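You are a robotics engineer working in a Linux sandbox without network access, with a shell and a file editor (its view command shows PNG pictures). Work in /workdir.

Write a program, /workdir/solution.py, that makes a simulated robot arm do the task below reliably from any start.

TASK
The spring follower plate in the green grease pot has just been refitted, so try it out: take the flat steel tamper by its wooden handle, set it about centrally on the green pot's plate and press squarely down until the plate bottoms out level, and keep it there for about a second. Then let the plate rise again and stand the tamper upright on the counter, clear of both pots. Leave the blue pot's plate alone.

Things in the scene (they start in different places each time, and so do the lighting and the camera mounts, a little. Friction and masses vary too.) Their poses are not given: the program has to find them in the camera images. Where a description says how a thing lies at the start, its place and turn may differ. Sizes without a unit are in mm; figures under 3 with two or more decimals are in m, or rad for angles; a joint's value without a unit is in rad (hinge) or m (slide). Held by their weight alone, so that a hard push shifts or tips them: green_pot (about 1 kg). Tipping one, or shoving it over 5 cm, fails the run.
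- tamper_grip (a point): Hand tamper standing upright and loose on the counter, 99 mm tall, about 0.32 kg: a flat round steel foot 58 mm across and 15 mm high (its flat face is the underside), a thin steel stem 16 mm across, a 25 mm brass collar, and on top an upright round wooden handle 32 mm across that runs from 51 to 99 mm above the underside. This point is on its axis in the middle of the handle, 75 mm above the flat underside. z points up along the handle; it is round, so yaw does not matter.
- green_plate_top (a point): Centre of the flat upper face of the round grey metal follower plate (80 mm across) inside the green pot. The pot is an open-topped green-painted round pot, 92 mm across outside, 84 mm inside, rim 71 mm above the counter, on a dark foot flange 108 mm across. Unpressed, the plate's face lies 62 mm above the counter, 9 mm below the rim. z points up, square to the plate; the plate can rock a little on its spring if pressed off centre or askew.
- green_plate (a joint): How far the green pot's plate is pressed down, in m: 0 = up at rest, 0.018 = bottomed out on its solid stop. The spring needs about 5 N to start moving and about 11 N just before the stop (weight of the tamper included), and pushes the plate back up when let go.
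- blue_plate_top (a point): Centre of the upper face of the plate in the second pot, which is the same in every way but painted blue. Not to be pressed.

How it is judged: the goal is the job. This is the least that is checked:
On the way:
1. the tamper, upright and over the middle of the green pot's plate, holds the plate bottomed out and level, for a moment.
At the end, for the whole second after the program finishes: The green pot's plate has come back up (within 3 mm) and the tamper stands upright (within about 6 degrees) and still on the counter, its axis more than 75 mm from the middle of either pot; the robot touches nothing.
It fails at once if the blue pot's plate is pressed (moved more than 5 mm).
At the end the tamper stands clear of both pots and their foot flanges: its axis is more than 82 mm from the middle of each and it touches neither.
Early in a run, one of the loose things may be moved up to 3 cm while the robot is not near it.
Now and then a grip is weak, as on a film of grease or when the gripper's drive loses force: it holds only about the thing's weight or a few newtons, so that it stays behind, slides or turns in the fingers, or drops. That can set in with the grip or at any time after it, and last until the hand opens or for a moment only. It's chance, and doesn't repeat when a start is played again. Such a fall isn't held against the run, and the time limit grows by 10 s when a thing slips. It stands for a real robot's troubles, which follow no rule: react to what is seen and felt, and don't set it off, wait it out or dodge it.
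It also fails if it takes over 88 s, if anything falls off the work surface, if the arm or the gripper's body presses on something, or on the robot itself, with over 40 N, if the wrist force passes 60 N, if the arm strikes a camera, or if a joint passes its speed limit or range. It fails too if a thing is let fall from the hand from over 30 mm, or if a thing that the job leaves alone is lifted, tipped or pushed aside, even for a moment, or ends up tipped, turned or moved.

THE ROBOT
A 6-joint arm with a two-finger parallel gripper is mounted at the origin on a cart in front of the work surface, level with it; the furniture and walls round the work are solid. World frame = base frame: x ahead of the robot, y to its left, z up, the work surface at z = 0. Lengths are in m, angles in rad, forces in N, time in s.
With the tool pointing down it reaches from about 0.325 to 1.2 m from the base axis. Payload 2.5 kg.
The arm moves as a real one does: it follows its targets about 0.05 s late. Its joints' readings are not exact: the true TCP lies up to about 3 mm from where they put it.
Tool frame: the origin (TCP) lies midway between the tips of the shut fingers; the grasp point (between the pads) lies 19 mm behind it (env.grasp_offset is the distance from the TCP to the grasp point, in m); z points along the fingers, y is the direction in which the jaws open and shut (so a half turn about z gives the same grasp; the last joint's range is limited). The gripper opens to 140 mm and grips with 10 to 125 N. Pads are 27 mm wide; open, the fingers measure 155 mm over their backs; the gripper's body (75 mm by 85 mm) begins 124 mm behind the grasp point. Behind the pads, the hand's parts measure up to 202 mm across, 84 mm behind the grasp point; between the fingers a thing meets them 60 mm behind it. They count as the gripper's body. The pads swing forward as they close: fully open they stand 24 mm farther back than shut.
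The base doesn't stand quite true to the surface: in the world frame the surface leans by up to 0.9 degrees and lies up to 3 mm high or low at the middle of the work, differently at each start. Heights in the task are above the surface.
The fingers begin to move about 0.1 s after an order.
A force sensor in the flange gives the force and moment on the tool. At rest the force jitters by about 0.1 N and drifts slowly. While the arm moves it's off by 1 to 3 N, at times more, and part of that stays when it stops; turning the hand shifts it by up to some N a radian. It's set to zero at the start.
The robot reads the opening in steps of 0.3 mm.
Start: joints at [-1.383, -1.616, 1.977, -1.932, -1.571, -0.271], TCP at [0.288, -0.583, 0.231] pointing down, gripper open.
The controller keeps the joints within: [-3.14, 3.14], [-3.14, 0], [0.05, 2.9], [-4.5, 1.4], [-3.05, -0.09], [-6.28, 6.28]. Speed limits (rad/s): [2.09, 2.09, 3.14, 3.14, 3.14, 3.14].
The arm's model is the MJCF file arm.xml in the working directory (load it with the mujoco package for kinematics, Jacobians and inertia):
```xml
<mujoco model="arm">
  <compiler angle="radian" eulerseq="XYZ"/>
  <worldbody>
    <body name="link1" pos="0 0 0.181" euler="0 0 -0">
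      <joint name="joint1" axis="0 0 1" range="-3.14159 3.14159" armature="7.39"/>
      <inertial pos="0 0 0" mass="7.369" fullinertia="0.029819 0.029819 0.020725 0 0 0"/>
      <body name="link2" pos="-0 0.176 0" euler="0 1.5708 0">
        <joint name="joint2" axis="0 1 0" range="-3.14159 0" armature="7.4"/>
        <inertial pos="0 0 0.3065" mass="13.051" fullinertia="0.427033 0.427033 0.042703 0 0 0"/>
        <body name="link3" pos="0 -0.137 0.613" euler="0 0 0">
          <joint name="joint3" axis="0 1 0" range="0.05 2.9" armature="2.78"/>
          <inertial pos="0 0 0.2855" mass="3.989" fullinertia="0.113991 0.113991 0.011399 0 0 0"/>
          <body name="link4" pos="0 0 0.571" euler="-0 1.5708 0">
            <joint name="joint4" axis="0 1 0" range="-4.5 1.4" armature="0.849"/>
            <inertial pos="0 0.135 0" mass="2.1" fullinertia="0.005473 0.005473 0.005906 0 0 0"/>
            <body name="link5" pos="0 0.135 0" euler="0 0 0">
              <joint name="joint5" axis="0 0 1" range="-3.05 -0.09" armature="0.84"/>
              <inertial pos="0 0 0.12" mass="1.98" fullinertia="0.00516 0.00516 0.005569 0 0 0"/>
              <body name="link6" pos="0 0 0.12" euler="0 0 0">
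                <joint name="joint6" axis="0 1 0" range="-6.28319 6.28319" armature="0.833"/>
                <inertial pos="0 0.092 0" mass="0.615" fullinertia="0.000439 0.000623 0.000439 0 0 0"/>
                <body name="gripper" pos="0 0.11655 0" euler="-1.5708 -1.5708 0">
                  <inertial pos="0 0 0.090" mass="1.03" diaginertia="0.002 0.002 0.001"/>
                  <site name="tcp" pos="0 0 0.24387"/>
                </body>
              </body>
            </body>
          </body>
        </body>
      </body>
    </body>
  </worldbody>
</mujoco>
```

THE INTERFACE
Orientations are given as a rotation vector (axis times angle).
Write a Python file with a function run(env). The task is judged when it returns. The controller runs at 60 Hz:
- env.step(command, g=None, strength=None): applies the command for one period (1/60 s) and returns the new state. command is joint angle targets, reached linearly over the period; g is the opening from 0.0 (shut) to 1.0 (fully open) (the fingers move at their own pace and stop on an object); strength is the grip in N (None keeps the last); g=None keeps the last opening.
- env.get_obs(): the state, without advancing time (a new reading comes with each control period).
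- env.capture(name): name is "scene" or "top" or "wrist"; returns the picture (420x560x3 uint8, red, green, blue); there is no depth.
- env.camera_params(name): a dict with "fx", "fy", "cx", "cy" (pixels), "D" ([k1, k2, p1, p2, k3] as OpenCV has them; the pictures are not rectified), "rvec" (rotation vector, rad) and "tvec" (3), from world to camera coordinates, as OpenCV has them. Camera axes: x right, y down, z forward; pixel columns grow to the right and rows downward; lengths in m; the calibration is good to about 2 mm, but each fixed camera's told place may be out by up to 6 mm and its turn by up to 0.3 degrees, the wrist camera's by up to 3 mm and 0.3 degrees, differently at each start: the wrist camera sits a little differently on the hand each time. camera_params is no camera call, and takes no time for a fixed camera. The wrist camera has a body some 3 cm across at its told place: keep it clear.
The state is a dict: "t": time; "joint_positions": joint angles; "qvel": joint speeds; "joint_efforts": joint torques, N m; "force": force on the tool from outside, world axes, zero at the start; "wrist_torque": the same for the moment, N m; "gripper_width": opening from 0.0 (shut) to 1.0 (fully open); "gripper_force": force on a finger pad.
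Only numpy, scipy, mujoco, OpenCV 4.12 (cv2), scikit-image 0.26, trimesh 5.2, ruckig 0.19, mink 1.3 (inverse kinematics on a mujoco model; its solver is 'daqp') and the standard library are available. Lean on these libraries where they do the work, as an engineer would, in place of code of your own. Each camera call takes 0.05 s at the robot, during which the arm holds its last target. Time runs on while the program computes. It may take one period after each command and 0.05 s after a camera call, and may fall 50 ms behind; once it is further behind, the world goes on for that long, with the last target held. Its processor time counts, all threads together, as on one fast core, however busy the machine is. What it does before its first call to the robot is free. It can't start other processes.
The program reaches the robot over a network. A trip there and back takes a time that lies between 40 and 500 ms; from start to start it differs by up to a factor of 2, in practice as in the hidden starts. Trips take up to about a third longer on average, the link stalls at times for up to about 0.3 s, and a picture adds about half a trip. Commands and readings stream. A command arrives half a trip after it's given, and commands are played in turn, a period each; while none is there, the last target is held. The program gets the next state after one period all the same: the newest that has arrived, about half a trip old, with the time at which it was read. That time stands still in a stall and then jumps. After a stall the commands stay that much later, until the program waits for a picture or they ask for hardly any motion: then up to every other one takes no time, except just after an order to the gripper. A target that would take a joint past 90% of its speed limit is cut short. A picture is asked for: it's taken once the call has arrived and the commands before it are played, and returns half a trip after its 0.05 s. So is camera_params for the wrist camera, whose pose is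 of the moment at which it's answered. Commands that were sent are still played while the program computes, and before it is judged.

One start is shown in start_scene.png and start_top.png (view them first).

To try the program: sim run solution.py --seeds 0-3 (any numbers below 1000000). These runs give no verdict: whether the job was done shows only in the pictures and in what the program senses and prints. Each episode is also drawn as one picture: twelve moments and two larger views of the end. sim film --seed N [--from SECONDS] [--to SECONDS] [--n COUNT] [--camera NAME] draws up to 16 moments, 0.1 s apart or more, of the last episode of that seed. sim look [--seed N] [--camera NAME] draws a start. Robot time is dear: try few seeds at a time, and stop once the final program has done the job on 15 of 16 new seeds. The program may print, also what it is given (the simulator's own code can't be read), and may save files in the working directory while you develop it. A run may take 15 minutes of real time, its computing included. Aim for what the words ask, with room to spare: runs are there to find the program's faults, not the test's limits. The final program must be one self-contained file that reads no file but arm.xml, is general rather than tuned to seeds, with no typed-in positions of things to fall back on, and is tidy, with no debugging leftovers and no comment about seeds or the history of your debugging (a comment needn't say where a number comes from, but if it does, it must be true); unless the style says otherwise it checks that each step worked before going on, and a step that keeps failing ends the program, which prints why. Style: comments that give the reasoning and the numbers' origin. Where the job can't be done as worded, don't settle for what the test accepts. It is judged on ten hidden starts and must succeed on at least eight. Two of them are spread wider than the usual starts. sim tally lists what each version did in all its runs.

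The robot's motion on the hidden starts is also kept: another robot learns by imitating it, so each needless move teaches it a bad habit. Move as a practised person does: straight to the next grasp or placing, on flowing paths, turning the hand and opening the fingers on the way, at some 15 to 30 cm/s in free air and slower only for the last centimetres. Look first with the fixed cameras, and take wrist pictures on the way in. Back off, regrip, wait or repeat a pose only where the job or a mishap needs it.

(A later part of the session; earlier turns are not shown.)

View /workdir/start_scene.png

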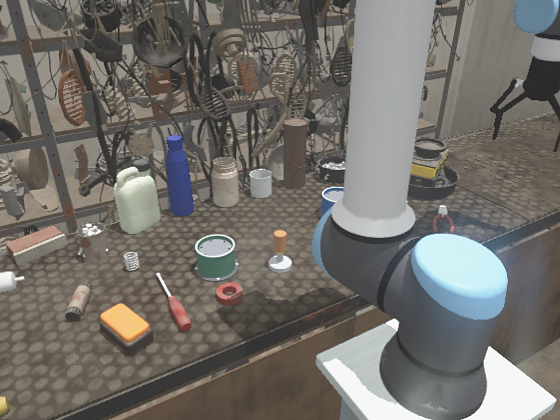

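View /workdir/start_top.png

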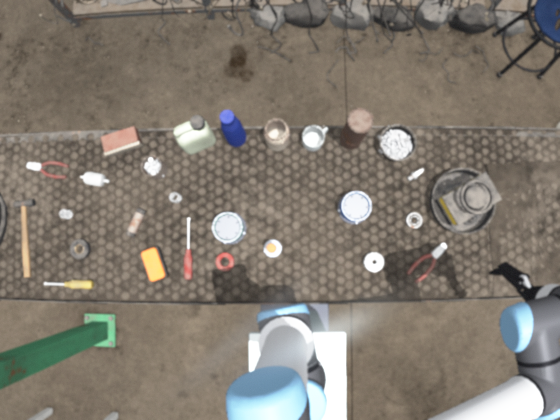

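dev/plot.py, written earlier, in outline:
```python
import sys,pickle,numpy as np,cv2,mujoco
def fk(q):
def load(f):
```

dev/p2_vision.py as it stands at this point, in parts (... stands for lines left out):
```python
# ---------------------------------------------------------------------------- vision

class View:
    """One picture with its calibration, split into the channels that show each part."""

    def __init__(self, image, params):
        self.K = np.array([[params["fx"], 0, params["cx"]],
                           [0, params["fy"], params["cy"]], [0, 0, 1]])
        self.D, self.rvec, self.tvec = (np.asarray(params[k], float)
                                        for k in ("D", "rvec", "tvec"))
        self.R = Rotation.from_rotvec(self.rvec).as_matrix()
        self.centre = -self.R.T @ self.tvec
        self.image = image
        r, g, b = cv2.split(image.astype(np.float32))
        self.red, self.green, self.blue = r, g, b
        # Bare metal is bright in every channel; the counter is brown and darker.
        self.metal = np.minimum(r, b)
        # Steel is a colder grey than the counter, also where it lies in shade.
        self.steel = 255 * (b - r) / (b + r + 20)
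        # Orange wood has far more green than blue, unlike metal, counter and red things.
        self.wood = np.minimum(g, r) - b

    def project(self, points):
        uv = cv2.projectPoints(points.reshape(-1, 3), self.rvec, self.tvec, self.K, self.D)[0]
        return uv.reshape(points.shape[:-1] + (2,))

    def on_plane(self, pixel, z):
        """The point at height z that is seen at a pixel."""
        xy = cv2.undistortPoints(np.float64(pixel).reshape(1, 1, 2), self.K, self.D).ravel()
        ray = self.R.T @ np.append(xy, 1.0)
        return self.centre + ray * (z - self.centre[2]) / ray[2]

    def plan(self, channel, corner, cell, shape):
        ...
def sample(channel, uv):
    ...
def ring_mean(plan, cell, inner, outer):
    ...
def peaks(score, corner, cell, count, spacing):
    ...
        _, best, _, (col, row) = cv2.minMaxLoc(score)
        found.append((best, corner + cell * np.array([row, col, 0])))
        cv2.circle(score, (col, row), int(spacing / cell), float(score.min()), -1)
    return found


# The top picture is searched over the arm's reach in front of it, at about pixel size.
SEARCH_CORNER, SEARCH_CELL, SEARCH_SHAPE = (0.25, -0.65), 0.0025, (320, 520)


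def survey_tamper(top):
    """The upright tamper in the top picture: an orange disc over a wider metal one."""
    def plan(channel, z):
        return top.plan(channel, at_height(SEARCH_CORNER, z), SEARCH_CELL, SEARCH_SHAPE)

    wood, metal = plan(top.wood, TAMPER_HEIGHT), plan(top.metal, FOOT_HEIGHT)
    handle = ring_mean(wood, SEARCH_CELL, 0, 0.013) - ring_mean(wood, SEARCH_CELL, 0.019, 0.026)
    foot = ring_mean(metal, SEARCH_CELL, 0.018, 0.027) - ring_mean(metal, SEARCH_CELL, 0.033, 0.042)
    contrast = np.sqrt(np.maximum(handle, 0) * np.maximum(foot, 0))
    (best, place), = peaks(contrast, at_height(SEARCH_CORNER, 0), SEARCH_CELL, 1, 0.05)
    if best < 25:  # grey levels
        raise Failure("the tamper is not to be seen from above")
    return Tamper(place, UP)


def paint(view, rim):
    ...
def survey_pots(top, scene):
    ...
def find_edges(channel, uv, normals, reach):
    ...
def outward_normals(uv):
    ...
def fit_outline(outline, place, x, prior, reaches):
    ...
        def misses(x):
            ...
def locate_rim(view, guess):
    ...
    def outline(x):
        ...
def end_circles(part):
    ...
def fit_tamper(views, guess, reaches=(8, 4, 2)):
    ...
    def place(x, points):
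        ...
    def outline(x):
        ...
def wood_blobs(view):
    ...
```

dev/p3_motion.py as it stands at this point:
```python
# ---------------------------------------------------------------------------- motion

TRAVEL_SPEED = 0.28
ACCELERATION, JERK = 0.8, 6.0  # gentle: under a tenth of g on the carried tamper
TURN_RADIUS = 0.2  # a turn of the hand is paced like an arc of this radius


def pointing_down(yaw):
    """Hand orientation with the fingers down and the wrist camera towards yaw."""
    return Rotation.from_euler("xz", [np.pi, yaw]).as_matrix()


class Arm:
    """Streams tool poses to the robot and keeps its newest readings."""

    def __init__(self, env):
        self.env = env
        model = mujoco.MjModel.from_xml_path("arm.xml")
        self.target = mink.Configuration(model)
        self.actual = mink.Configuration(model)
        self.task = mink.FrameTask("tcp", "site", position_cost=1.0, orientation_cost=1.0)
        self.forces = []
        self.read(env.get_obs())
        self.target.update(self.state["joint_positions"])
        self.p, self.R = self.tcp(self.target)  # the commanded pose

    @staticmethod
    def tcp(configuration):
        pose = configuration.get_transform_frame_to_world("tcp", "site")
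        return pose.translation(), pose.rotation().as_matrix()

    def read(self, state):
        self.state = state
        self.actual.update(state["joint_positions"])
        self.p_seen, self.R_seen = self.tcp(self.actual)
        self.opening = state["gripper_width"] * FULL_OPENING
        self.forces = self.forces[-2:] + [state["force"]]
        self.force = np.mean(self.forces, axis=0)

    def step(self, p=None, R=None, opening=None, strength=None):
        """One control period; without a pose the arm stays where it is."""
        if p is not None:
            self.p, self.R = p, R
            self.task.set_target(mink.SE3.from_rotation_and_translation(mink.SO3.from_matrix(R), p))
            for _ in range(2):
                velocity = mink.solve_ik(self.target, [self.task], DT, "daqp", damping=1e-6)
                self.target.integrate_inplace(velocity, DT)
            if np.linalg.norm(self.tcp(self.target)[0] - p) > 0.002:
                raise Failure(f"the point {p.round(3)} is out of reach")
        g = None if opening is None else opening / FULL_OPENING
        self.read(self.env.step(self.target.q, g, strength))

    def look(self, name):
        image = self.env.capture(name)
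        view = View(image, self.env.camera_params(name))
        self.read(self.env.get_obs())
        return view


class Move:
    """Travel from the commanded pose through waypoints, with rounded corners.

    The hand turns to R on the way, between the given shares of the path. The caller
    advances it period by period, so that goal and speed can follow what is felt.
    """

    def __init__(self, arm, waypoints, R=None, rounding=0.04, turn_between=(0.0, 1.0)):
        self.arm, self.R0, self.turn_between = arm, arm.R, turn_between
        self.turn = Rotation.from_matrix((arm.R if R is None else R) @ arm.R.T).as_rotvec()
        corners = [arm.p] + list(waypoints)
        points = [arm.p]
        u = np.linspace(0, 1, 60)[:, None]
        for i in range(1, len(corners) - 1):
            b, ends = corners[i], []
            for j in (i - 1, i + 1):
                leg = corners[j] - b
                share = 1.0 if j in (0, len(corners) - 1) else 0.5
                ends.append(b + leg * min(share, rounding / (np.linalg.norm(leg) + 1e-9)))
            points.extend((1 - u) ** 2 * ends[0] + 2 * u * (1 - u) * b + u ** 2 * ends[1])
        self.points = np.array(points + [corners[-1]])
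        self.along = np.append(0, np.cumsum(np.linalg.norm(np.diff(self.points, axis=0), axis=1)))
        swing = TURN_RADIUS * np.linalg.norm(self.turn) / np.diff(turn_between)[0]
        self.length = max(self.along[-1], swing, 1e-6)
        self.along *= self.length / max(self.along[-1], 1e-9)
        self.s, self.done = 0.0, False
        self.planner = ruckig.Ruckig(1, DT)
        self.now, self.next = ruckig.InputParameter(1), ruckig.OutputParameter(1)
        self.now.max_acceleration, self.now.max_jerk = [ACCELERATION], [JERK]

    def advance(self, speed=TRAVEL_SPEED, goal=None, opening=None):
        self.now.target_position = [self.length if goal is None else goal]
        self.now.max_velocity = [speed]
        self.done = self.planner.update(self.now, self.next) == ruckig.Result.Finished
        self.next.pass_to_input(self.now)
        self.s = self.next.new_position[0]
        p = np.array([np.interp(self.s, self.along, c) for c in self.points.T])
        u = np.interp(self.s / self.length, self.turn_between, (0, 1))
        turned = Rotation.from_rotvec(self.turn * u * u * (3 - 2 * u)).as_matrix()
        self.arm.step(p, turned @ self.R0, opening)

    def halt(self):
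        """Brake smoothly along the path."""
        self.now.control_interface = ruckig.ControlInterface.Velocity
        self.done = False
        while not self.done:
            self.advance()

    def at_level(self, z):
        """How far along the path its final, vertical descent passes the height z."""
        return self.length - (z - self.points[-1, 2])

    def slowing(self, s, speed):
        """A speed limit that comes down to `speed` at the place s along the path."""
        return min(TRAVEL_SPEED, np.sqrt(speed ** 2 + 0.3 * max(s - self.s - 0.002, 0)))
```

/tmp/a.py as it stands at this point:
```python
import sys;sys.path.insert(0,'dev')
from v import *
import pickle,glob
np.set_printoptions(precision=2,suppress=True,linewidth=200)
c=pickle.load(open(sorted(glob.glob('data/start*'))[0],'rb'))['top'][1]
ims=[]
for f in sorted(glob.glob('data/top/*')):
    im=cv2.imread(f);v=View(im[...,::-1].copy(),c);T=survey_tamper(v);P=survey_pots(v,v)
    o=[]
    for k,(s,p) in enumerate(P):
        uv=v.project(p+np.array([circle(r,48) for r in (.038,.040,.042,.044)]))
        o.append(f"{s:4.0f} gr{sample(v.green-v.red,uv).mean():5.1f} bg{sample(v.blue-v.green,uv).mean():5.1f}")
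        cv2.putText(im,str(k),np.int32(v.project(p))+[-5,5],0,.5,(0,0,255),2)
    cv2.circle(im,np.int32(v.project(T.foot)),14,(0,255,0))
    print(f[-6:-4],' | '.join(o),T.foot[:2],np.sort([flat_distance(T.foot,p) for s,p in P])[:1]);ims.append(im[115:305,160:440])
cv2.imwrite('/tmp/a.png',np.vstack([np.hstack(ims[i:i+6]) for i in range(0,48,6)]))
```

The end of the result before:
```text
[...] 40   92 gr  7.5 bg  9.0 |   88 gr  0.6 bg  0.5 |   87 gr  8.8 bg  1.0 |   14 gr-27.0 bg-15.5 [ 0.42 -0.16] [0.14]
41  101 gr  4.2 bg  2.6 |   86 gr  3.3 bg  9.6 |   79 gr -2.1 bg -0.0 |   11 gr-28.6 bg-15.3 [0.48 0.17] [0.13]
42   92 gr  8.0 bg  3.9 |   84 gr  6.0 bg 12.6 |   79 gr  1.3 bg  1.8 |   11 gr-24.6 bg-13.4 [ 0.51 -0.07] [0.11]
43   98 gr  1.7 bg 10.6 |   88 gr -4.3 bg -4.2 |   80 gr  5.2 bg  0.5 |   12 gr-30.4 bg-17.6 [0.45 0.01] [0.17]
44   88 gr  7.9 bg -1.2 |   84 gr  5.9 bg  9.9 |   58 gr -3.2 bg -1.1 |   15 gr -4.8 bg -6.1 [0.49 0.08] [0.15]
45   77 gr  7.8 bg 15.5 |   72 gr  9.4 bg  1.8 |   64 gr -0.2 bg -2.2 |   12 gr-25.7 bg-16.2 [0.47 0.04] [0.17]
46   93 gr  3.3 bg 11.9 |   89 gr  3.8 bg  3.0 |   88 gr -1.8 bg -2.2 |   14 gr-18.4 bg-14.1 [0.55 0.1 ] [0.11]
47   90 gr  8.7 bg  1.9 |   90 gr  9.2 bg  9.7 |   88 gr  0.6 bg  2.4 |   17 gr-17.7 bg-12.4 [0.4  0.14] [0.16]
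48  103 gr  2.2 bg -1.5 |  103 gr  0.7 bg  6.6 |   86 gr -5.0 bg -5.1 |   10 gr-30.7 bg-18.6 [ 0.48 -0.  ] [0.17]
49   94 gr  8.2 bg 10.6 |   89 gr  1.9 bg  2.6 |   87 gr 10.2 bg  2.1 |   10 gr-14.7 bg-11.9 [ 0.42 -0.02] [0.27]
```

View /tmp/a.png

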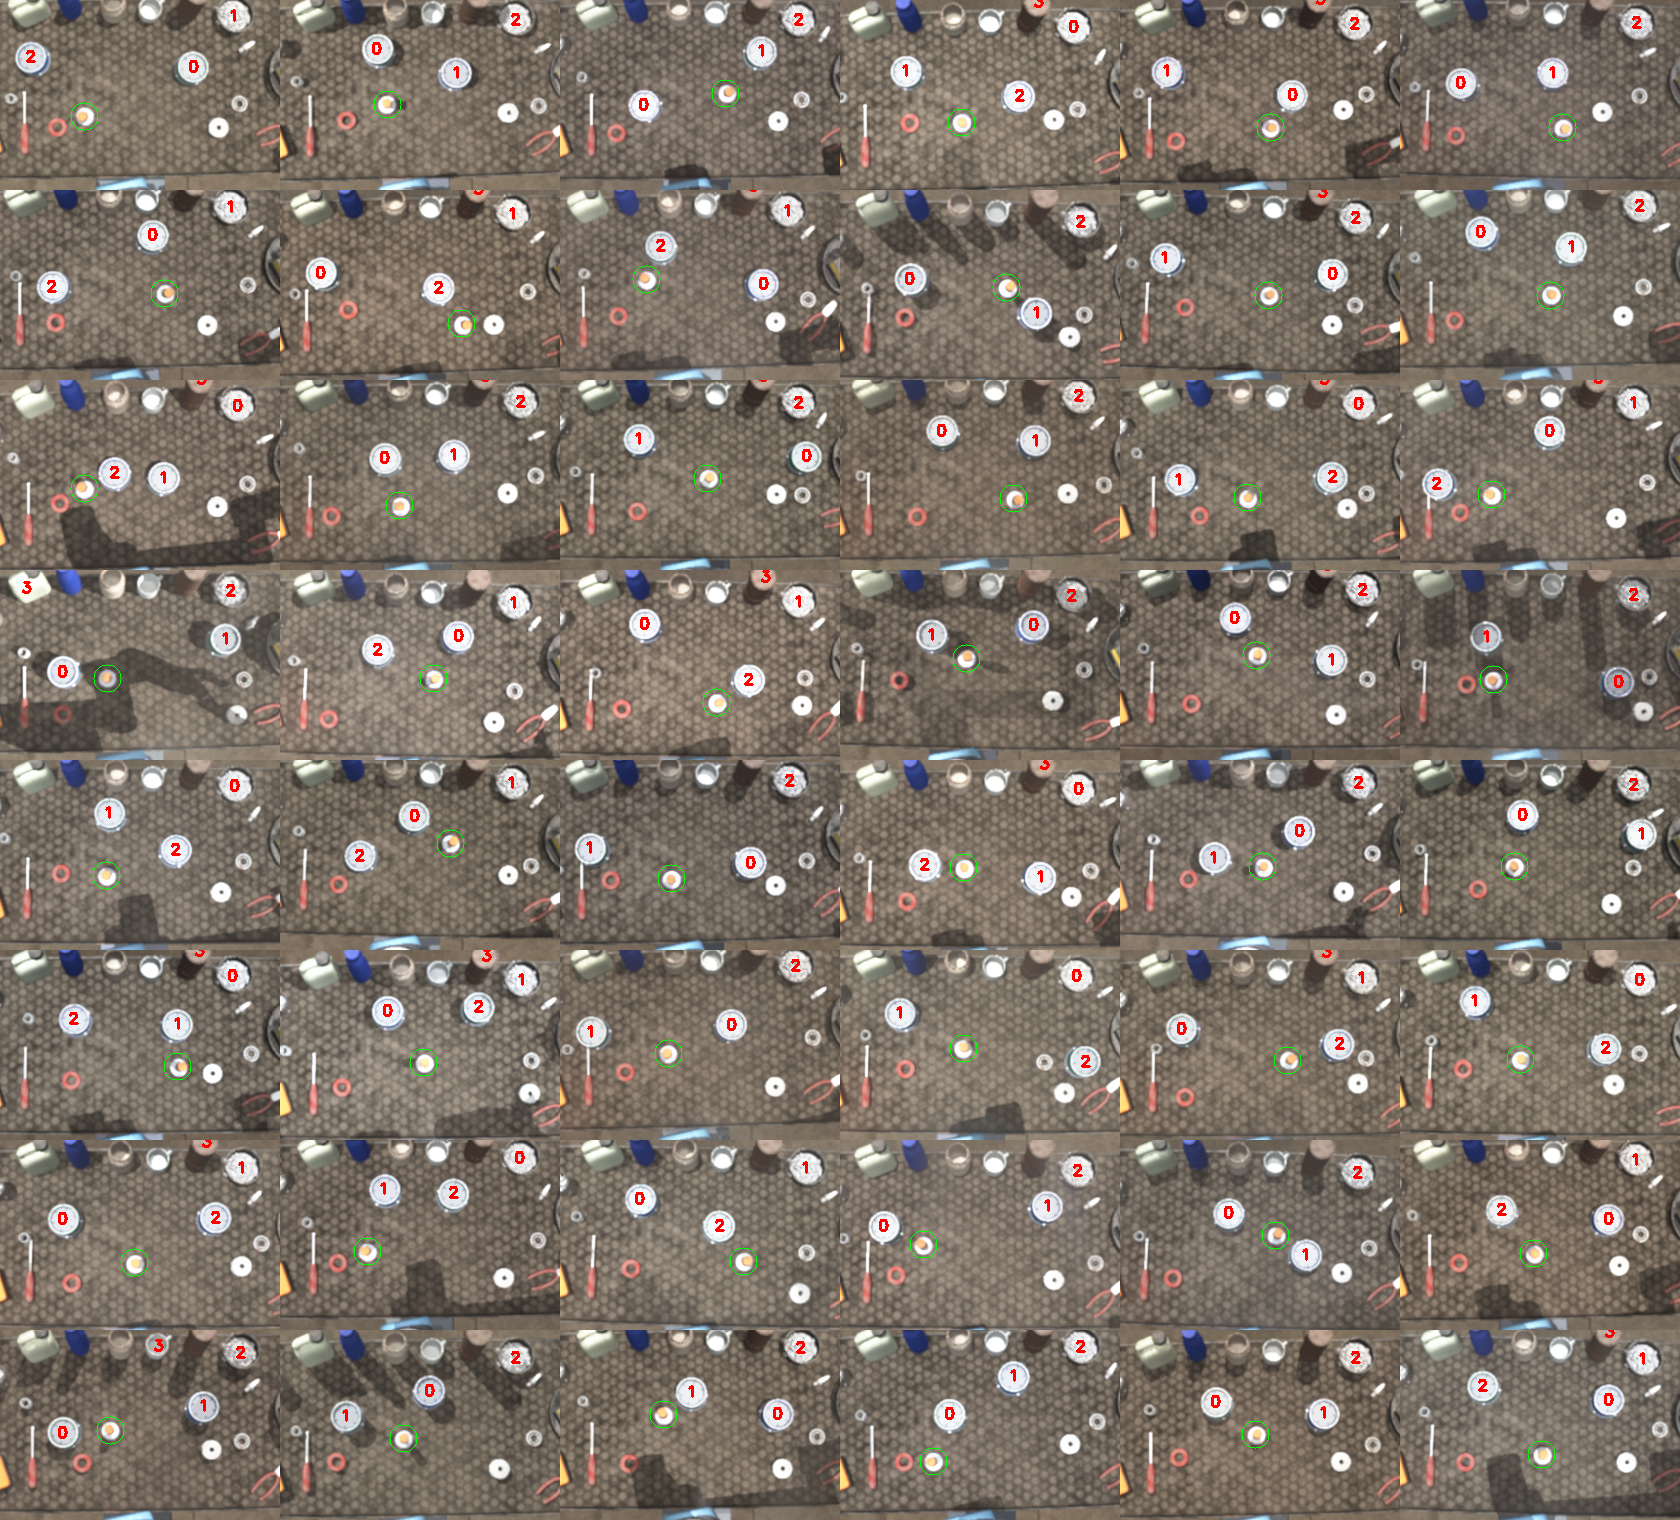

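```bash
cd /workdir; python - <<'E'
s=open('dev/p2_vision.py').read()

a=s.index('class View');b=s.index('    def project')
s=s[:a]+'''class View:
    """One picture with its camera, split into the channels that show each part.

    R and tvec carry world points into the camera's frame.
    """

    def __init__(self, image, lens, R, tvec):
        self.K = np.array([[lens["fx"], 0, lens["cx"]], [0, lens["fy"], lens["cy"]], [0, 0, 1]])
        self.D = np.asarray(lens["D"], float)
        self.R, self.rvec, self.tvec = R, cv2.Rodrigues(R)[0], tvec
        self.centre = -R.T @ tvec
        r, g, b = cv2.split(image.astype(np.float32))
        self.red, self.green, self.blue = r, g, b
        # Bare metal is bright in every channel; the counter is brown and darker.
        self.metal = np.minimum(r, b)
        # Steel is a colder grey than the counter, also where it lies in shade.
        self.steel = 255 * (b - r) / (b + r + 20)
        # Orange wood has far more green than blue, unlike metal, counter and red things.
        self.wood = np.minimum(g, r) - b

'''+s[b:]
a=s.index('    def on_plane');b=s.index('    def plan')
s=s[:a]+'''    def along_ray(self, point, z):
        """The point at height z that is seen in the same direction as `point`."""
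        ray = point - self.centre
        return self.centre + ray * (z - self.centre[2]) / ray[2]

'''+s[b:]
a=s.index('def survey_tamper')
s=s[:a]+'''def handle_contrast(wood, cell):
    """How much a plan of the wood channel looks like the handle's end at each cell."""
    return ring_mean(wood, cell, 0, 0.013) - ring_mean(wood, cell, 0.019, 0.026)


def survey_tamper(top):
    """Where the upright tamper stands: an orange disc over a wider metal one."""
    def plan(channel, z):
        return top.plan(channel, at_height(SEARCH_CORNER, z), SEARCH_CELL, SEARCH_SHAPE)

    handle = handle_contrast(plan(top.wood, TAMPER_HEIGHT), SEARCH_CELL)
    metal = plan(top.metal, FOOT_HEIGHT)
    foot = ring_mean(metal, SEARCH_CELL, 0.018, 0.027) - ring_mean(metal, SEARCH_CELL, 0.033, 0.042)
    contrast = np.sqrt(np.maximum(handle, 0) * np.maximum(foot, 0))
    (best, place), = peaks(contrast, at_height(SEARCH_CORNER, 0), SEARCH_CELL, 1, 0.05)
    if best < 15:  # grey levels
        raise Failure("the tamper is not to be seen from above")
    return place


def wall_paint(view, rim):
    """A pot's wall: the share that shows paint, and how green (+) or blue (-) it is."""
    inside = [circle(BORE_RADIUS, 48) - d * UP for d in (0.002, 0.005, 0.008)]
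    outside = [circle(WALL_RADIUS, 48) - d * UP for d in (0.010, 0.025, 0.040)]
    uv = view.project(rim + np.array(inside + outside))
    r, g, b = (sample(c, uv) for c in (view.red, view.green, view.blue))
    # Both paints lack red, which sets them apart from the grey flange and the counter.
    painted = np.maximum(g, b) > 1.35 * r + 5
    return painted.mean(), np.where(painted, g - b, 0).mean()


def survey_pots(top, scene):
    """The centres of the green and the blue pot's rims."""
    corner = at_height(SEARCH_CORNER, RIM_HEIGHT)
    metal = top.plan(top.metal, corner, SEARCH_CELL, SEARCH_SHAPE)
    disc = (np.minimum(ring_mean(metal, SEARCH_CELL, 0, 0.034),
                       ring_mean(metal, SEARCH_CELL, 0.038, LIP_OUTER))
            - ring_mean(metal, SEARCH_CELL, 0.049, 0.058))
    # Other things are bright discs too, but only a pot has a tinted ring round its plate.
    # The scene camera shows the paint far better, unless the arm is in its way.
    candidates = []
    for contrast, rim in peaks(disc, corner, SEARCH_CELL, 5, 0.08):
        uv = top.project(rim + np.array([circle(r, 48) for r in (0.038, 0.040, 0.042, 0.044)]))
        r, g, b = (np.nan_to_num(sample(c, uv).mean()) for c in (top.red, top.green, top.blue))
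        painted, greenness = wall_paint(scene, rim)
        likeness = min(contrast, 60) / 3 + (g - r) + 0.3 * (b - g) + 10 * painted
        candidates.append((likeness, (g - b) + 0.3 * greenness, rim))
    pots = sorted(candidates, key=lambda c: c[0])[-2:]
    blue, green = sorted(pots, key=lambda c: c[1])
    return green[2], blue[2]


def find_edges(channel, uv, normals, reach):
    """Look along each normal for the step from bright to dark; return places and steps."""
    offsets = np.arange(-reach - 1, reach + 1.25, 0.5)
    profile = sample(channel, uv[:, None] + offsets[:, None] * normals[:, None])
    drop = np.nan_to_num(profile[:, :-4] - profile[:, 4:])  # over 2 px, an edge's blur
    offsets = offsets[2:-2]
    best = np.argmax(drop * np.exp(-0.5 * (offsets / reach) ** 2), axis=1)
    near = np.abs(offsets - offsets[best, None]) <= 1.5
    step = drop[np.arange(len(uv)), best]
    weight = near * np.maximum(drop - 0.5 * step[:, None], 1e-6)
    return uv + normals * (weight @ offsets / weight.sum(1))[:, None], step


def outward_normals(uv):
    """Unit normals of the picture of a circle."""
    tangent = np.roll(uv, -1, 0) - np.roll(uv, 1, 0)
    normals = tangent[:, ::-1] * [1, -1] / (np.linalg.norm(tangent, axis=1)[:, None] + 1e-9)
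    return normals * np.sign(np.sum(normals * (uv - uv.mean(0)), axis=1))[:, None]


def fit_outline(view, outline, place, x, prior, reaches):
    """Fit the pose x of a model to the edges in a picture, searching ever less far (px).

    outline(x) lists (channel, model points, normals, least step), place(x, points) carries
    model points into the world and prior(x) gives further residuals.
    Returns x and, for each entry of the outline, the share of points that lie on an edge.
    """
    for reach in reaches:
        groups = []
        for channel, points, normals, least in outline(x):
            edges, step = find_edges(channel, view.project(place(x, points)), normals, reach)
            # An edge with near black beyond it is a finger's, not the model's.
            open_view = sample(view.green, (edges + 2.5 * normals)[None])[0] > FINGER_GREY
            groups.append((points, normals, edges, (step > least) & open_view))

        def misses(x):
            return [np.sum((view.project(place(x, points)) - edges) * normals, axis=1) * seen
                    for points, normals, edges, seen in groups]

        x = least_squares(lambda x: np.concatenate(misses(x) + [prior(x)]), x, x_scale="jac",
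                          loss="cauchy", f_scale=reach / 5, max_nfev=6).x
    return x, [np.mean(g[3] & (np.abs(m) < 1.0)) for g, m in zip(groups, misses(x))]


def locate_rim(view, guess):
    """The centre of a pot's rim in a wrist picture, or None if too little of it shows."""
    # The search covers the survey's error (about 15 mm) and a pot that was moved (30 mm).
    cell, half, search = 0.001, 110, 55
    corner = guess - cell * np.array([half, half, 0])
    # The lip is bright between paint on both sides; the logarithm evens out shadows.
    red = np.log(view.plan(view.red, corner, cell, (2 * half + 1,) * 2) + 20)
    ridge = (2 * ring_mean(red, cell, LIP_INNER + 0.001, LIP_OUTER - 0.001)
             - ring_mean(red, cell, LIP_INNER - 0.003, LIP_INNER - 0.001)
             - ring_mean(red, cell, LIP_OUTER + 0.001, LIP_OUTER + 0.003))
    skip = half - search
    (_, start), = peaks(ridge[skip:-skip, skip:-skip], corner + cell * np.array([skip, skip, 0]),
                        cell, 1, cell)

    def outline(x):
        for radius, side in ((LIP_OUTER, 1), (LIP_INNER, -1)):
            points = circle(radius, 72)
            yield view.red, points, side * outward_normals(view.project(x + points)), 20

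    rim, shares = fit_outline(view, outline, np.add, start,
                              lambda x: [(x[2] - RIM_HEIGHT) / 0.01], (4, 2))
    return rim if np.mean(shares) > 0.5 and abs(rim[2] - RIM_HEIGHT) < 0.015 else None


def fit_tamper(view, guess):
    """Fit the outlines of handle and foot; return the pose and the share that matches."""
    frame = turn_onto(UP, guess.axis)
    circles = {part: np.array([circle(radius, 40) + z * UP for radius, z in part])
               for part in (HANDLE, NECK, FOOT)}

    def place(x, points):
        turn = cv2.Rodrigues(np.array([x[3], x[4], 0.0]))[0]
        return x[:3] + (points - GRIP_HEIGHT * UP) @ (frame @ turn).T

    def outline(x):
        seen = {part: np.float32(view.project(place(x, c))) for part, c in circles.items()}
        in_front = [cv2.convexHull(seen[part].reshape(-1, 2)) for part in (HANDLE, NECK)]
        # On the counter the foot stands out by its colour. In a pot there is steel all
        # round it, and only its brighter upper face gives an edge.
        in_pot = np.nanmedian(sample(view.steel, view.project(
            place(x, circle(FOOT_RADIUS + 0.006, 24)))[None])) > -5
        foot_channel = view.metal if in_pot else view.steel
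        for part, channel, least in ((HANDLE, view.wood, 15), (FOOT, foot_channel, 10)):
            uv = seen[part].reshape(-1, 2)
            normals = np.vstack([outward_normals(c) for c in seen[part]])
            keep = cv2.convexHull(uv, returnPoints=False).ravel()
            if part is FOOT:
                keep = [i for i in keep if all(cv2.pointPolygonTest(hull, uv[i], True) < -2
                                               for hull in in_front)] or keep
            yield channel, circles[part].reshape(-1, 3)[keep], normals[keep], least

    start = np.append(guess.foot + GRIP_HEIGHT * guess.axis, [0.0, 0.0])
    # The weak prior only steadies what the picture leaves open.
    scale = np.array([0.02, 0.02, 0.01, 0.3, 0.3])
    x, shares = fit_outline(view, outline, place, start, lambda x: (x - start) / scale, (8, 4, 2))
    foot, tip = place(x, np.array([0 * UP, UP]))
    return Tamper(foot, tip - foot), np.mean(shares)


def best_fit(view, guesses):
    """The first guess that fits well, else the best that fits passably, else None."""
    best, most = None, 0.45
    for guess in guesses:
        tamper, share = fit_tamper(view, guess)
        if share > 0.7:
            return tamper
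        if share > most:
            best, most = tamper, share
    return best


def resting_guesses(view, near, reach, pots):
    """Poses in which the tamper may rest round a point, the likeliest first."""
    # Seen from above, the handle's patch centres on the axis about this far up.
    middle = 0.088
    cell = 0.002
    half = int(reach / cell)
    corner = near + [-half * cell, -half * cell, middle]
    wood = view.plan(view.wood, corner, cell, (2 * half + 1,) * 2)
    patches = [p for _, p in peaks(handle_contrast(wood, cell), corner, cell, 2, 0.04)]

    def resting(patch, level, axis):
        height = level + FOOT_RADIUS * np.hypot(*axis[:2]) + middle * axis[2]
        return Tamper(view.along_ray(patch, height) - middle * axis, axis)

    def levels(patch):
        over_plate = view.along_ray(patch, PLATE_HEIGHT + middle)
        nearest = min(flat_distance(over_plate, pot) for pot in pots)
        return [PLATE_HEIGHT, 0.0] if nearest < FLANGE_RADIUS else [0.0]

    for patch in patches:
        for level in levels(patch):
            yield resting(patch, level, UP)

    # After a fall it may lean or lie in any direction: rank those poses by the colours
    # that they would cover.
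    handle = np.vstack([circle(0.012, 6) + z * UP for z in (0.062, 0.075, 0.094)])
    foot = circle(FOOT_RADIUS - 0.004, 18) + 0.007 * UP
    ranked = []
    for patch in patches:
        for level in levels(patch):
            for tilt in np.radians([12, 25, 45, 90]):
                turns = Rotation.from_euler("yz", [(tilt, a) for a in np.radians(range(0, 360, 10))])
                poses = [resting(patch, level, axis) for axis in turns.apply(UP)]
                points = (np.vstack([handle, foot]) @ turns.as_matrix().transpose(0, 2, 1)
                          + np.array([pose.foot for pose in poses])[:, None])
                uv = view.project(points)
                score = (np.mean(sample(view.wood, uv[:, :len(handle)]) > 30, axis=1)
                         + np.mean(sample(view.steel, uv[:, len(handle):]) > -12, axis=1))
                ranked.append((score.max(), poses[score.argmax()]))
    for _, pose in sorted(ranked, key=lambda r: -r[0])[:6]:
        yield pose


'''
s=s.replace('SEARCH_CORNER, SEARCH_CELL, SEARCH_SHAPE = (0.25, -0.65), 0.0025, (320, 520)\n','SEARCH_CORNER, SEARCH_CELL, SEARCH_SHAPE = (0.25, -0.65), 0.0025, (320, 520)\nFINGER_GREY = 38  # the fingers are darker than this, the counter in shade is lighter\n')
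open('dev/p2_vision.py','w').write(s)
E
cat > dev/p3_motion.py <<'E'
# ---------------------------------------------------------------------------- motion

TRAVEL_SPEED, APPROACH_SPEED = 0.26, 0.16
ACCELERATION, JERK = 0.8, 6.0  # along the path: under a tenth of g
TURN_RADIUS = 0.2  # a turn of the hand is paced like an arc of this radius


def pointing_down(yaw):
    """Hand orientation with the fingers down and the wrist camera towards yaw."""
    return Rotation.from_euler("xz", [np.pi, yaw]).as_matrix()


class Arm:
    """Streams tool poses to the robot and keeps its newest readings.

    p and R are the commanded pose; p_seen and R_seen are read back a round trip later.
    """

    def __init__(self, env, model):
        self.env = env
        self.target = mink.Configuration(model)
        self.actual = mink.Configuration(model)
        self.task = mink.FrameTask("tcp", "site", position_cost=1.0, orientation_cost=1.0)
        self.felt = []  # (height of the TCP, upward force) for each reading
        self.read(env.get_obs())
        self.target.update(self.state["joint_positions"])
        self.p, self.R = self.tcp(self.target)
        # Asking for the wrist camera's pose costs a round trip, so its place on the hand
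        # is taken once, at rest, and carried along by the kinematics.
        self.wrist_lens = env.camera_params("wrist")
        R, tvec = self.extrinsics(self.wrist_lens)
        self.hand_to_camera = R @ self.R, R @ self.p + tvec

    @staticmethod
    def tcp(configuration):
        pose = configuration.get_transform_frame_to_world("tcp", "site")
        return pose.translation(), pose.rotation().as_matrix()

    @staticmethod
    def extrinsics(params):
        return Rotation.from_rotvec(params["rvec"]).as_matrix(), np.asarray(params["tvec"])

    def read(self, state):
        self.state, self.time = state, state["t"]
        self.actual.update(state["joint_positions"])
        self.p_seen, self.R_seen = self.tcp(self.actual)
        self.opening = state["gripper_width"] * FULL_OPENING
        self.felt.append((self.p_seen[2], state["force"][2]))

    def push(self, readings=3):
        """The upward force on the tool; the median drops single jolts."""
        return np.median([force for _, force in self.felt[-readings:]])

    def step(self, p=None, R=None, opening=None, strength=None):
        """One control period; without a pose the arm stays where it is."""
        if p is not None:
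            self.p, self.R = p, R
            self.task.set_target(mink.SE3.from_rotation_and_translation(mink.SO3.from_matrix(R), p))
            for _ in range(2):
                velocity = mink.solve_ik(self.target, [self.task], DT, "daqp", damping=1e-6)
                self.target.integrate_inplace(velocity, DT)
            if np.linalg.norm(self.tcp(self.target)[0] - p) > 0.002:
                raise Failure(f"the point {p.round(3)} is out of reach")
        g = None if opening is None else opening / FULL_OPENING
        self.read(self.env.step(self.target.q, g, strength))

    def wait_until(self, condition, seconds):
        end = self.time + seconds
        while not condition() and self.time < end:
            self.step()
        return condition()

    def look(self, name):
        image = self.env.capture(name)
        self.read(self.env.get_obs())
        if name != "wrist":
            params = self.env.camera_params(name)
            return View(image, params, *self.extrinsics(params))
        R = self.hand_to_camera[0] @ self.R_seen.T
        return View(image, self.wrist_lens, R, self.hand_to_camera[1] - R @ self.p_seen)


class Move:
    """Travel from the commanded pose through waypoints, with rounded corners.

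    The hand turns to R on the way, between the given shares of the path. The caller
    advances it period by period, so that goal and speed can follow what is felt.
    """

    def __init__(self, arm, waypoints, R, rounding=0.04, turn_between=(0.0, 1.0)):
        self.arm, self.R0, self.turn_between = arm, arm.R, turn_between
        self.turn = Rotation.from_matrix(R @ arm.R.T).as_rotvec()
        corners = [arm.p] + list(waypoints)
        points = [arm.p]
        u = np.linspace(0, 1, 200)[:, None]
        for i in range(1, len(corners) - 1):
            corner, ends = corners[i], []
            for j in (i - 1, i + 1):
                leg = corners[j] - corner
                most = 1.0 if j in (0, len(corners) - 1) else 0.5  # inner legs are shared
                ends.append(corner + leg * min(most, rounding / (np.linalg.norm(leg) + 1e-9)))
            points.extend((1 - u) ** 2 * ends[0] + 2 * u * (1 - u) * corner + u ** 2 * ends[1])
        self.points = np.array(points + [corners[-1]])
        along = np.append(0, np.cumsum(np.linalg.norm(np.diff(self.points, axis=0), axis=1)))
        swing = TURN_RADIUS * np.linalg.norm(self.turn) / np.diff(turn_between)[0]
        self.length = max(along[-1], swing, 1e-6)
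        self.stretch = self.length / max(along[-1], 1e-9)
        self.along = along * self.stretch
        self.s, self.done = 0.0, False
        self.planner = ruckig.Ruckig(1, DT)
        self.now, self.next = ruckig.InputParameter(1), ruckig.OutputParameter(1)
        self.now.max_acceleration, self.now.max_jerk = [ACCELERATION], [JERK]

    def advance(self, speed, goal=None, end_speed=0.0, opening=None):
        """One period towards the place `goal` along the path (its end by default)."""
        self.now.target_position = [self.length if goal is None else min(goal, self.length)]
        self.now.target_velocity, self.now.max_velocity = [end_speed], [speed]
        self.done = self.planner.update(self.now, self.next) == ruckig.Result.Finished
        self.next.pass_to_input(self.now)
        self.s = self.next.new_position[0]
        p = np.array([np.interp(self.s, self.along, c) for c in self.points.T])
        u = np.interp(self.s / self.length, self.turn_between, (0, 1))
        turned = Rotation.from_rotvec(self.turn * u * u * (3 - 2 * u)).as_matrix()
        self.arm.step(p, turned @ self.R0, opening)

    def at_level(self, z):
        """The place along the path where its final, vertical descent passes the height z."""
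        return self.length - (z - self.points[-1, 2]) * self.stretch

    def glide(self, speed):
        """One period at a steady speed along the path, which may be zero."""
        self.now.control_interface = ruckig.ControlInterface.Velocity
        self.advance(TRAVEL_SPEED, end_speed=speed)
        self.now.control_interface = ruckig.ControlInterface.Position

    def sink(self, speed, lead):
        """One period downwards, but never far ahead of the readings, which may stall."""
        self.glide(speed if self.arm.p_seen[2] - self.arm.p[2] < lead else 0.0)

    def halt(self):
        self.glide(0.0)
        while not self.done:
            self.glide(0.0)


E
cat > dev/p4_job.py <<'E'
# ---------------------------------------------------------------------------- the job

GRIP = 25.0  # holds about twice the press, so the pads slide before the wrist's 60 N
OPENING = 0.070  # 19 mm to spare on each side of the handle
# The fingertips stay well above the handle while the wrist camera looks at it.
HOVER = TAMPER_HEIGHT + 0.06
# Height of the carried foot. The handle can slide 43 mm before it leaves the pads,
# and even then the foot clears the rims.
CARRY = RIM_HEIGHT + 0.049
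# The rim is looked at from this far aside: the tamper does not hide it, and the steel
# foot is seen against the counter instead of the steel plate.
STAND_OFF = 0.10
KEEP_OFF_BLUE = 0.11  # lip and foot radius and 3 cm, so a dropped tamper misses its plate
STAND_CLEAR = 0.100  # from a pot's middle; foot and flange would touch at 83 mm

# Forces above that of the hanging tamper. The spring gives 5 N at first and 11 N at last.
TOUCH, BOTTOMED, STILL_BOTTOMED = 3.0, 14.0, 12.5
# Readings lag the commands by about 0.35 s, and on something solid the force grows by
# about 20 N/mm (both measured). So solid things are met at a creep, the spring faster.
CREEP_SPEED, CREEP_LEAD = 0.002, 0.0022
SPRING_SPEED, SPRING_LEAD = 0.020, 0.012
HOLD = 1.0  # s


def tilt_of(tamper):
    return angle_between(tamper.axis, UP)


class Job:
    def __init__(self, env, model):
        self.arm = Arm(env, model)
        self.grasp_offset = env.grasp_offset
        top, scene = self.arm.look("top"), self.arm.look("scene")
        self.place = survey_tamper(top)  # where the tamper was last left
        self.green, self.blue = survey_pots(top, scene)
        self.home = None  # where it first stood, which is known to be free
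        self.seat = None  # its pose in the hand's frame while it is held
        self.pressed = False
        self.plate_followed = False

    def do(self):
        """Each round looks at the tamper and does what is left to do."""
        for _ in range(7):
            tamper = self.find_tamper()
            if self.pressed and self.stands_clear(tamper):
                return
            if self.home is None:
                self.home = tamper.foot
            try:
                self.grasp(tamper)
                if not self.pressed:
                    self.press()
                self.put_down()
            except Slip as slip:
                print(f"{self.arm.time:.1f} s: {slip}")
        raise Failure("the tamper could not be kept in hand long enough to finish")

    # ---- looking

    def find_tamper(self):
        """Bring the open hand above the tamper and measure its pose."""
        arm, reach = self.arm, 0.06  # the survey's error, and it may have been moved
        for _ in range(4):
            hover = self.place + HOVER * UP
            waypoints = [hover]
            if arm.p[2] < hover[2] - 0.02:  # leave along the fingers before going sideways
                waypoints.insert(0, arm.p - arm.R[:, 2] * min(0.08, hover[2] - arm.p[2]))
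            R = pointing_down(self.clear_yaw(self.place))
            self.travel(Move(arm, waypoints, R, 0.03, (0.4 * (len(waypoints) - 1), 1.0)),
                        opening=OPENING)
            view = arm.look("wrist")
            self.update_pots(view)
            tamper = best_fit(view, resting_guesses(view, self.place, reach, self.pots))
            if tamper is None:  # look again from higher up, and farther round
                self.place, reach = at_height(self.place, 0.12), 0.35
            elif flat_distance(tamper.foot + GRIP_HEIGHT * tamper.axis, hover) > 0.07:
                self.place = at_height(tamper.foot + GRIP_HEIGHT * tamper.axis, tamper.foot[2])
            else:
                return tamper
        raise Failure("the tamper is not to be found with the wrist camera")

    @property
    def pots(self):
        return self.green, self.blue

    def update_pots(self, view):
        """Take the places of the nearby pots from a wrist picture, where it shows them."""
        def updated(pot):
            rim = locate_rim(view, pot) if flat_distance(pot, self.arm.p) < 0.25 else None
            return pot if rim is None else rim

        self.green, self.blue = updated(self.green), updated(self.blue)

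    def check_seat(self, view):
        """Measure how the tamper sits in the fingers; return how far it may have slid."""
        self.check_grip()
        p, R = self.arm.p_seen, self.arm.R_seen
        was = Tamper(p + R @ self.seat.foot, R @ self.seat.axis)

        def guesses():
            # It can slide along the pads and swing about the line between them.
            for swing in (0.0, 0.2, -0.2, 0.45, -0.45, 0.75, -0.75):
                axis = Rotation.from_rotvec(swing * R[:, 1]).apply(was.axis)
                for slide in (0.0, 0.012, 0.025, -0.012):
                    yield Tamper(was.foot + GRIP_HEIGHT * was.axis - (GRIP_HEIGHT + slide) * axis, axis)

        seen = best_fit(view, guesses())
        if seen is None:
            return np.inf
        # The fitted axis is good to about a degree, so only a clear turn is believed.
        axis = seen.axis if angle_between(seen.axis, was.axis) > np.radians(3) else was.axis
        self.seat = Tamper(R.T @ (seen.foot - p), R.T @ axis)
        return abs(seen.foot[2] - was.foot[2])

    def stands_clear(self, tamper):
        return (tilt_of(tamper) < np.radians(4) and tamper.foot[2] < 0.015
                and all(flat_distance(tamper.foot, pot) > STAND_CLEAR - 0.01 for pot in self.pots))

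    # ---- planning

    def clear_yaw(self, place):
        """The yaw nearest to straight ahead at which the open fingers miss both pots."""
        def room(yaw):
            finger = (OPENING / 2 + 0.01) * pointing_down(yaw)[:, 1]
            return min(flat_distance(place + side * finger, pot) - LIP_OUTER
                       for side in (1, -1) for pot in self.pots)

        if any(flat_distance(place, pot) < LIP_OUTER for pot in self.pots):
            return 0.0  # it stands on a pot, so the fingers stay above the rim
        yaws = sorted(np.radians(range(-90, 91, 15)), key=abs)
        return max(yaws, key=lambda yaw: min(room(yaw), 0.015))

    def hand_for(self, foot, yaw=0.0):
        """The hand's pose that holds the tamper upright with its underside at `foot`."""
        R = pointing_down(yaw)
        R = turn_onto(R @ self.seat.axis, UP) @ R
        return foot - R @ self.seat.foot, R

    def route(self, start, end):
        """Waypoints at the end's height that lead round the blue pot."""
        start, blue = at_height(start, end[2]), at_height(self.blue, end[2])
        leg = end - start
        share = (blue - start) @ leg / (leg @ leg + 1e-12)
        aside = start + share * leg - blue
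        if 0 < share < 1 and np.linalg.norm(aside) < KEEP_OFF_BLUE - 0.015:
            # Two corners, so that the legs to and from the detour keep off as well.
            abreast = blue + KEEP_OFF_BLUE * unit(aside + 1e-9)
            return [abreast - 0.4 * share * leg, abreast + 0.4 * (1 - share) * leg, end]
        return [end]

    def viewpoint(self):
        """The place beside the green pot that is least out of the way."""
        # The fingers hide what lies behind them, so the pot must be ahead or abreast.
        spots = [at_height(self.green, CARRY) - STAND_OFF * np.array([np.cos(a), np.sin(a), 0])
                 for a in np.radians(range(-100, 101, 5))]
        spots = [s for s in spots if flat_distance(s, self.blue) > KEEP_OFF_BLUE]

        def way(spot):
            corners = [at_height(self.arm.p, CARRY)] + self.route(self.arm.p, spot)
            return np.linalg.norm(np.diff(corners, axis=0), axis=1).sum()

        return min(spots, key=way)

    def standing_place(self):
        """Where the tamper first stood, shifted if that is close to a pot."""
        place = self.home
        for pot in self.pots * 3:
            away = at_height(place - pot, 0.0)
            place = place + unit(away) * max(0.0, STAND_CLEAR - np.linalg.norm(away))
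        return place

    # ---- acting

    def check_grip(self, move=None):
        """The fingers shut as soon as the handle has left them."""
        if self.seat is not None and self.arm.opening < HANDLE_WIDTH - 0.010:
            self.seat = None
            self.place = at_height(self.arm.p_seen, PLATE_HEIGHT)  # it may be on a pot
            if move is not None:
                move.halt()
            raise Slip("the tamper slipped out of the fingers")

    def travel(self, move, speed=TRAVEL_SPEED, **how):
        move.done = False
        while not move.done:
            move.advance(speed, **how)
            self.check_grip(move)

    def carry(self, foot, yaw=0.0, slow_start=0.0):
        """Lift the tamper straight up and bring it over or down to `foot`."""
        arm = self.arm
        p, R = self.hand_for(foot, yaw)
        high = p + (CARRY - foot[2]) * UP
        waypoints = [at_height(arm.p, high[2])] + self.route(arm.p, high)
        move = Move(arm, waypoints + [p] * int(foot[2] < CARRY), R, turn_between=(0.3, 1.0))
        if slow_start:
            self.travel(move, 2 * SPRING_SPEED, goal=slow_start, end_speed=2 * SPRING_SPEED)
        self.travel(move)

    def grasp(self, tamper):
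        arm = self.arm
        grip = tamper.foot + GRIP_HEIGHT * tamper.axis
        tilt = tilt_of(tamper)
        if tilt < np.radians(4):  # upright, but for the counter's lean and the fit's error
            tamper = Tamper(grip - GRIP_HEIGHT * UP, UP)
            R = pointing_down(self.clear_yaw(grip))
        else:
            # Close the jaws square to the lean, and follow it with the hand up to 45
            # degrees; a lying tamper is then stood up with as much lean the other way.
            lean = unit(at_height(tamper.axis, 0.0))
            R = Rotation.from_rotvec(min(tilt, np.pi / 4) * np.cross(UP, lean)).as_matrix()
            R = R @ pointing_down(np.arctan(lean[1] / lean[0]))
        p = grip + self.grasp_offset * R[:, 2]
        p[2] = max(p[2], self.home[2] + 0.015)  # the corners of leaning pads clear the counter

        # Come in along the fingers for all of the handle's length.
        move = Move(arm, [p - 0.075 * R[:, 2], p], R, 0.025, (0.0, 0.45))
        free = arm.push()
        while not move.done:
            move.advance(APPROACH_SPEED)
            if arm.push() - free > 12:
                move.halt()
                raise Slip("the fingers met something on the way down")
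        self.unloaded = free
        # A tamper held askew pries at the pads with its heavy foot.
        arm.step(opening=0.0, strength=GRIP if tilt < np.pi / 4 else 3 * GRIP)
        self.place = at_height(grip, max(tamper.foot[2], 0.0))
        arm.wait_until(lambda: arm.opening < HANDLE_WIDTH + 0.002, 2.0)
        arm.wait_until(lambda: arm.state["gripper_force"] > GRIP / 2, 0.2)
        if abs(arm.opening - HANDLE_WIDTH) > 0.005:
            self.release()
            raise Slip("the fingers did not close on the handle")
        self.seat = Tamper(R.T @ (tamper.foot - p), R.T @ tamper.axis)

    def release(self):
        self.seat = None
        self.arm.step(opening=OPENING)
        if not self.arm.wait_until(lambda: self.arm.opening > HANDLE_WIDTH + 0.008, 2.0):
            raise Failure("the fingers do not open")

    def line_up(self):
        """Carry the tamper to the green pot and measure its rim and the tamper's seat."""
        for _ in range(3):
            self.carry(self.viewpoint())
            view = self.arm.look("wrist")
            self.check_seat(view)
            rim = locate_rim(view, self.green)
            if rim is None:
                # Half hidden or out of the search: see where the top camera has it now.
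                self.green, self.blue = survey_pots(self.arm.look("top"), self.arm.look("scene"))
            elif wall_paint(view, rim)[1] > 0:
                self.green = rim
                return
            else:
                self.green, self.blue = self.blue, rim
        self.put_down()
        raise Failure("the green pot is not to be found with the wrist camera")

    def press(self):
        """Press the plate onto its stop and hold it there."""
        arm = self.arm
        foot = arm.p + arm.R @ self.seat.foot
        on_plate = flat_distance(foot, self.green) < BORE_RADIUS - FOOT_RADIUS
        if not on_plate:
            self.line_up()
        if angle_between(self.seat.axis, -UP) > np.radians(12):
            print(f"{arm.time:.1f} s: the tamper is askew in the fingers; taking it anew")
            return

        plate = self.green - (RIM_HEIGHT - PLATE_HEIGHT) * UP
        p, R = self.hand_for(plate)
        level = p[2]  # of the TCP when the foot meets the plate, as far as was seen
        if on_plate:
            # Ease it off the plate, to centre it and to feel its weight.
            self.travel(Move(arm, [arm.p + 0.015 * UP, p + 0.015 * UP], R, 0.01))
            move = Move(arm, [p - 0.05 * UP], R)
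        else:
            move = Move(arm, [p + (CARRY - PLATE_HEIGHT) * UP, p - 0.05 * UP], R,
                        turn_between=(0.0, 0.5))
        self.travel(move, APPROACH_SPEED, goal=move.at_level(level + 0.008), end_speed=SPRING_SPEED)

        # The spring's preload makes a sharp step in the force, and the stop lies a known
        # way below it. The force with the tamper hanging is followed up to that step.
        while (arm.push() - (hanging := arm.push(25)) < TOUCH and arm.p_seen[2] > level - 0.008):
            move.sink(SPRING_SPEED, SPRING_LEAD)
            self.check_grip(move)
        touched = arm.felt[-2][0]
        stop = touched - PLATE_TRAVEL
        move.done = False
        while not move.done and arm.push() - hanging < BOTTOMED and arm.p[2] > stop + 0.001:
            move.advance(SPRING_SPEED, move.at_level(stop + 0.001), CREEP_SPEED)

        since = None
        while since is None or arm.time - since < HOLD:
            force = arm.push() - hanging
            if force > BOTTOMED or (since is not None and force > STILL_BOTTOMED):
                if arm.p_seen[2] > stop + 0.004:
                    move.halt()
                    self.give_up_press(hanging, "the tamper met something above the plate's stop")
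                since = arm.time if since is None else since
                move.glide(0.0)
            elif arm.p_seen[2] < stop - 0.004:
                move.halt()
                self.give_up_press(hanging, "the tamper slid in the fingers during the press")
            else:
                since = None
                move.sink(CREEP_SPEED, CREEP_LEAD)
            self.check_grip(move)
        self.pressed = True
        self.bottom = arm.p_seen[2], hanging, len(arm.felt)
        print(f"{arm.time:.1f} s: held the plate on its stop with {force:.0f} N, "
              f"{1000 * (touched - arm.p_seen[2]):.1f} mm below the first touch")

    def give_up_press(self, hanging, reason):
        """Let the plate come up under the tamper, lest the spring fling it, and let go."""
        arm = self.arm
        move = Move(arm, [arm.p + (PLATE_TRAVEL + 0.010) * UP], arm.R)
        while not move.done and arm.push() - hanging > TOUCH:
            move.advance(SPRING_SPEED / 2)
        move.halt()
        self.place = at_height(arm.p, PLATE_HEIGHT)
        self.release()
        raise Slip(reason)

    def put_down(self):
        """Stand the tamper on the counter, clear of the pots."""
        arm = self.arm
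        place = self.standing_place()
        yaw = self.clear_yaw(place)
        from_press = self.bottom is not None
        # It stops high enough for a tamper that has slid to the very end of the pads.
        self.carry(place + 0.05 * UP, yaw, slow_start=PLATE_TRAVEL * from_press)
        view = arm.look("wrist")
        slid = self.check_seat(view)
        self.update_pots(view)
        place = self.standing_place()

        p, R = self.hand_for(place, yaw)
        # Creep for as far as the height is in doubt.
        doubt = 0.003 if slid < 0.003 else 0.005 if np.isfinite(slid) else 0.025
        move = Move(arm, [p + (doubt + 0.005) * UP, p - 0.02 * UP], R, 0.005, (0.0, 0.4))
        hanging = arm.push(1)
        self.travel(move, APPROACH_SPEED, goal=move.at_level(p[2] + doubt), end_speed=CREEP_SPEED)
        while arm.push() - hanging < TOUCH and arm.p_seen[2] > p[2] - 0.008:
            move.sink(CREEP_SPEED, CREEP_LEAD)
            self.check_grip(move)
        move.halt()
        self.place = place
        self.release()


def run(env):
    model = mujoco.MjModel.from_xml_path("arm.xml")
    try:
        job = Job(env, model)
        job.do()
    except Failure as failure:
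        print(f"Stopped: {failure}.")
    else:
        print(f"Done after {job.arm.time:.1f} s.")
E
sed -i 's/        self.plate_followed = False/        self.bottom = None/' dev/p4_job.py
cat > dev/build.sh <<'E'
cd /workdir; cat dev/p1_head.py dev/p2_vision.py dev/p3_motion.py dev/p4_job.py > solution.py; cat solution.py dev/log.py > dev/try.py
E
sh dev/build.sh
cat > dev/off.py <<'E'
import sys;sys.path[:0]=['.','dev']
from solution import *
import solution as S
import pickle,glob,time
from plot import fk
np.set_printoptions(precision=4,suppress=True,linewidth=200)
def mk(im,c): return View(im,c,*Arm.extrinsics(c))
E
cat > /tmp/a.py <<'E'
exec(open('dev/off.py').read())
for f in sorted(glob.glob('data/r_*')):
    P=pickle.load(open(f,'rb'))['pics'];V=[mk(p[1],p[2]) for p in P]
    pl=survey_tamper(V[0]);pots=survey_pots(V[0],V[1]);print(pl,pots)
    for k in (2,7):
        t=time.time();print('hover',fit_tamper(V[k],next(resting_guesses(V[k],pl,.06,pots))),time.time()-t,[locate_rim(V[k],p) for p in pots])
    for k in (3,4,6):
        p=fk(P[k][3]['joint_positions']);T,s=fit_tamper(V[k],Tamper(p-.056*UP,UP));r=locate_rim(V[k],pots[0]);print('held',T.foot-p,T.axis,s,r,r is None or wall_paint(V[k],r))
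c=P[0][2]
for f in sorted(glob.glob('data/top/*')):
    v=mk(cv2.imread(f)[...,::-1].copy(),c);z=mk(np.zeros((420,560,3),'u1'),c);g,b=survey_pots(v,z);survey_tamper(v)
    if max(g[0],b[0])>.73: print(f,g,b)
E
python /tmp/a.py
```

```text
[ 0.5275 -0.1     0.    ] (array([ 0.66  , -0.2125,  0.071 ]), array([0.49  , 0.1725, 0.071 ]))
hover (Tamper(foot=array([ 0.5288, -0.0978, -0.    ]), axis=array([ 0.0006, -0.01  ,  0.9999])), np.float64(1.0)) 0.038092851638793945 [array([ 0.6578, -0.2099,  0.0678]), array([0.4923, 0.1753, 0.0679])]
hover (Tamper(foot=array([ 0.5305, -0.0986, -0.0009]), axis=array([ 0.0005, -0.01  ,  0.9999])), np.float64(1.0)) 0.02768111228942871 [array([ 0.6373, -0.2089,  0.0667]), array([0.4918, 0.1753, 0.0679])]
held [ 0.0027  0.0004 -0.072 ] [-0.0789  0.0054  0.9969] 0.6071428571428572 [ 0.6383 -0.2077  0.069 ] (np.float64(0.25), np.float32(5.331021))
held [-0.0007  0.0007 -0.0632] [ 0.0132 -0.0085  0.9999] 0.7083333333333333 [ 0.6384 -0.2081  0.0687] (np.float64(0.3194444444444444), np.float32(5.832777))
held [ 0.0004  0.0004 -0.0641] [-0.0042 -0.0067  1.    ] 0.7552083333333333 [ 0.6384 -0.2096  0.0679] (np.float64(0.6006944444444444), np.float32(13.021698))
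[0.5 0.1 0. ] (array([0.6825, 0.125 , 0.071 ]), array([ 0.595, -0.13 ,  0.071]))
hover (Tamper(foot=array([0.5038, 0.1231, 0.0002]), axis=array([ 0.0104, -0.0107,  0.9999])), np.float64(0.9285714285714286)) 0.0323636531829834 [array([0.6738, 0.1174, 0.069 ]), array([ 0.5842, -0.1342,  0.0668])]
hover (Tamper(foot=array([0.5043, 0.122 , 0.0005]), axis=array([ 0.014 , -0.0094,  0.9999])), np.float64(0.9404761904761905)) 0.0318603515625 [array([0.6731, 0.1175, 0.0682]), array([ 0.5835, -0.1342,  0.0661])]
held [-0.003   0.0002 -0.0528] [ 0.0603 -0.015   0.9981] 0.6355606758832566 [0.673  0.1192 0.0693] (np.float64(0.2534722222222222), np.float32(5.719713))
held [-0.0042  0.0003 -0.0546] [ 0.0603 -0.014   0.9981] 0.6797235023041475 [0.6732 0.119  0.0697] (np.float64(0.3506944444444444), np.float32(7.6127524))
held [-0.001  -0.0002 -0.0558] [ 0.0192 -0.0073  0.9998] 0.7075892857142857 [0.6742 0.1175 0.0692] (np.float64(0.3090277777777778), np.float32(6.689585))
```

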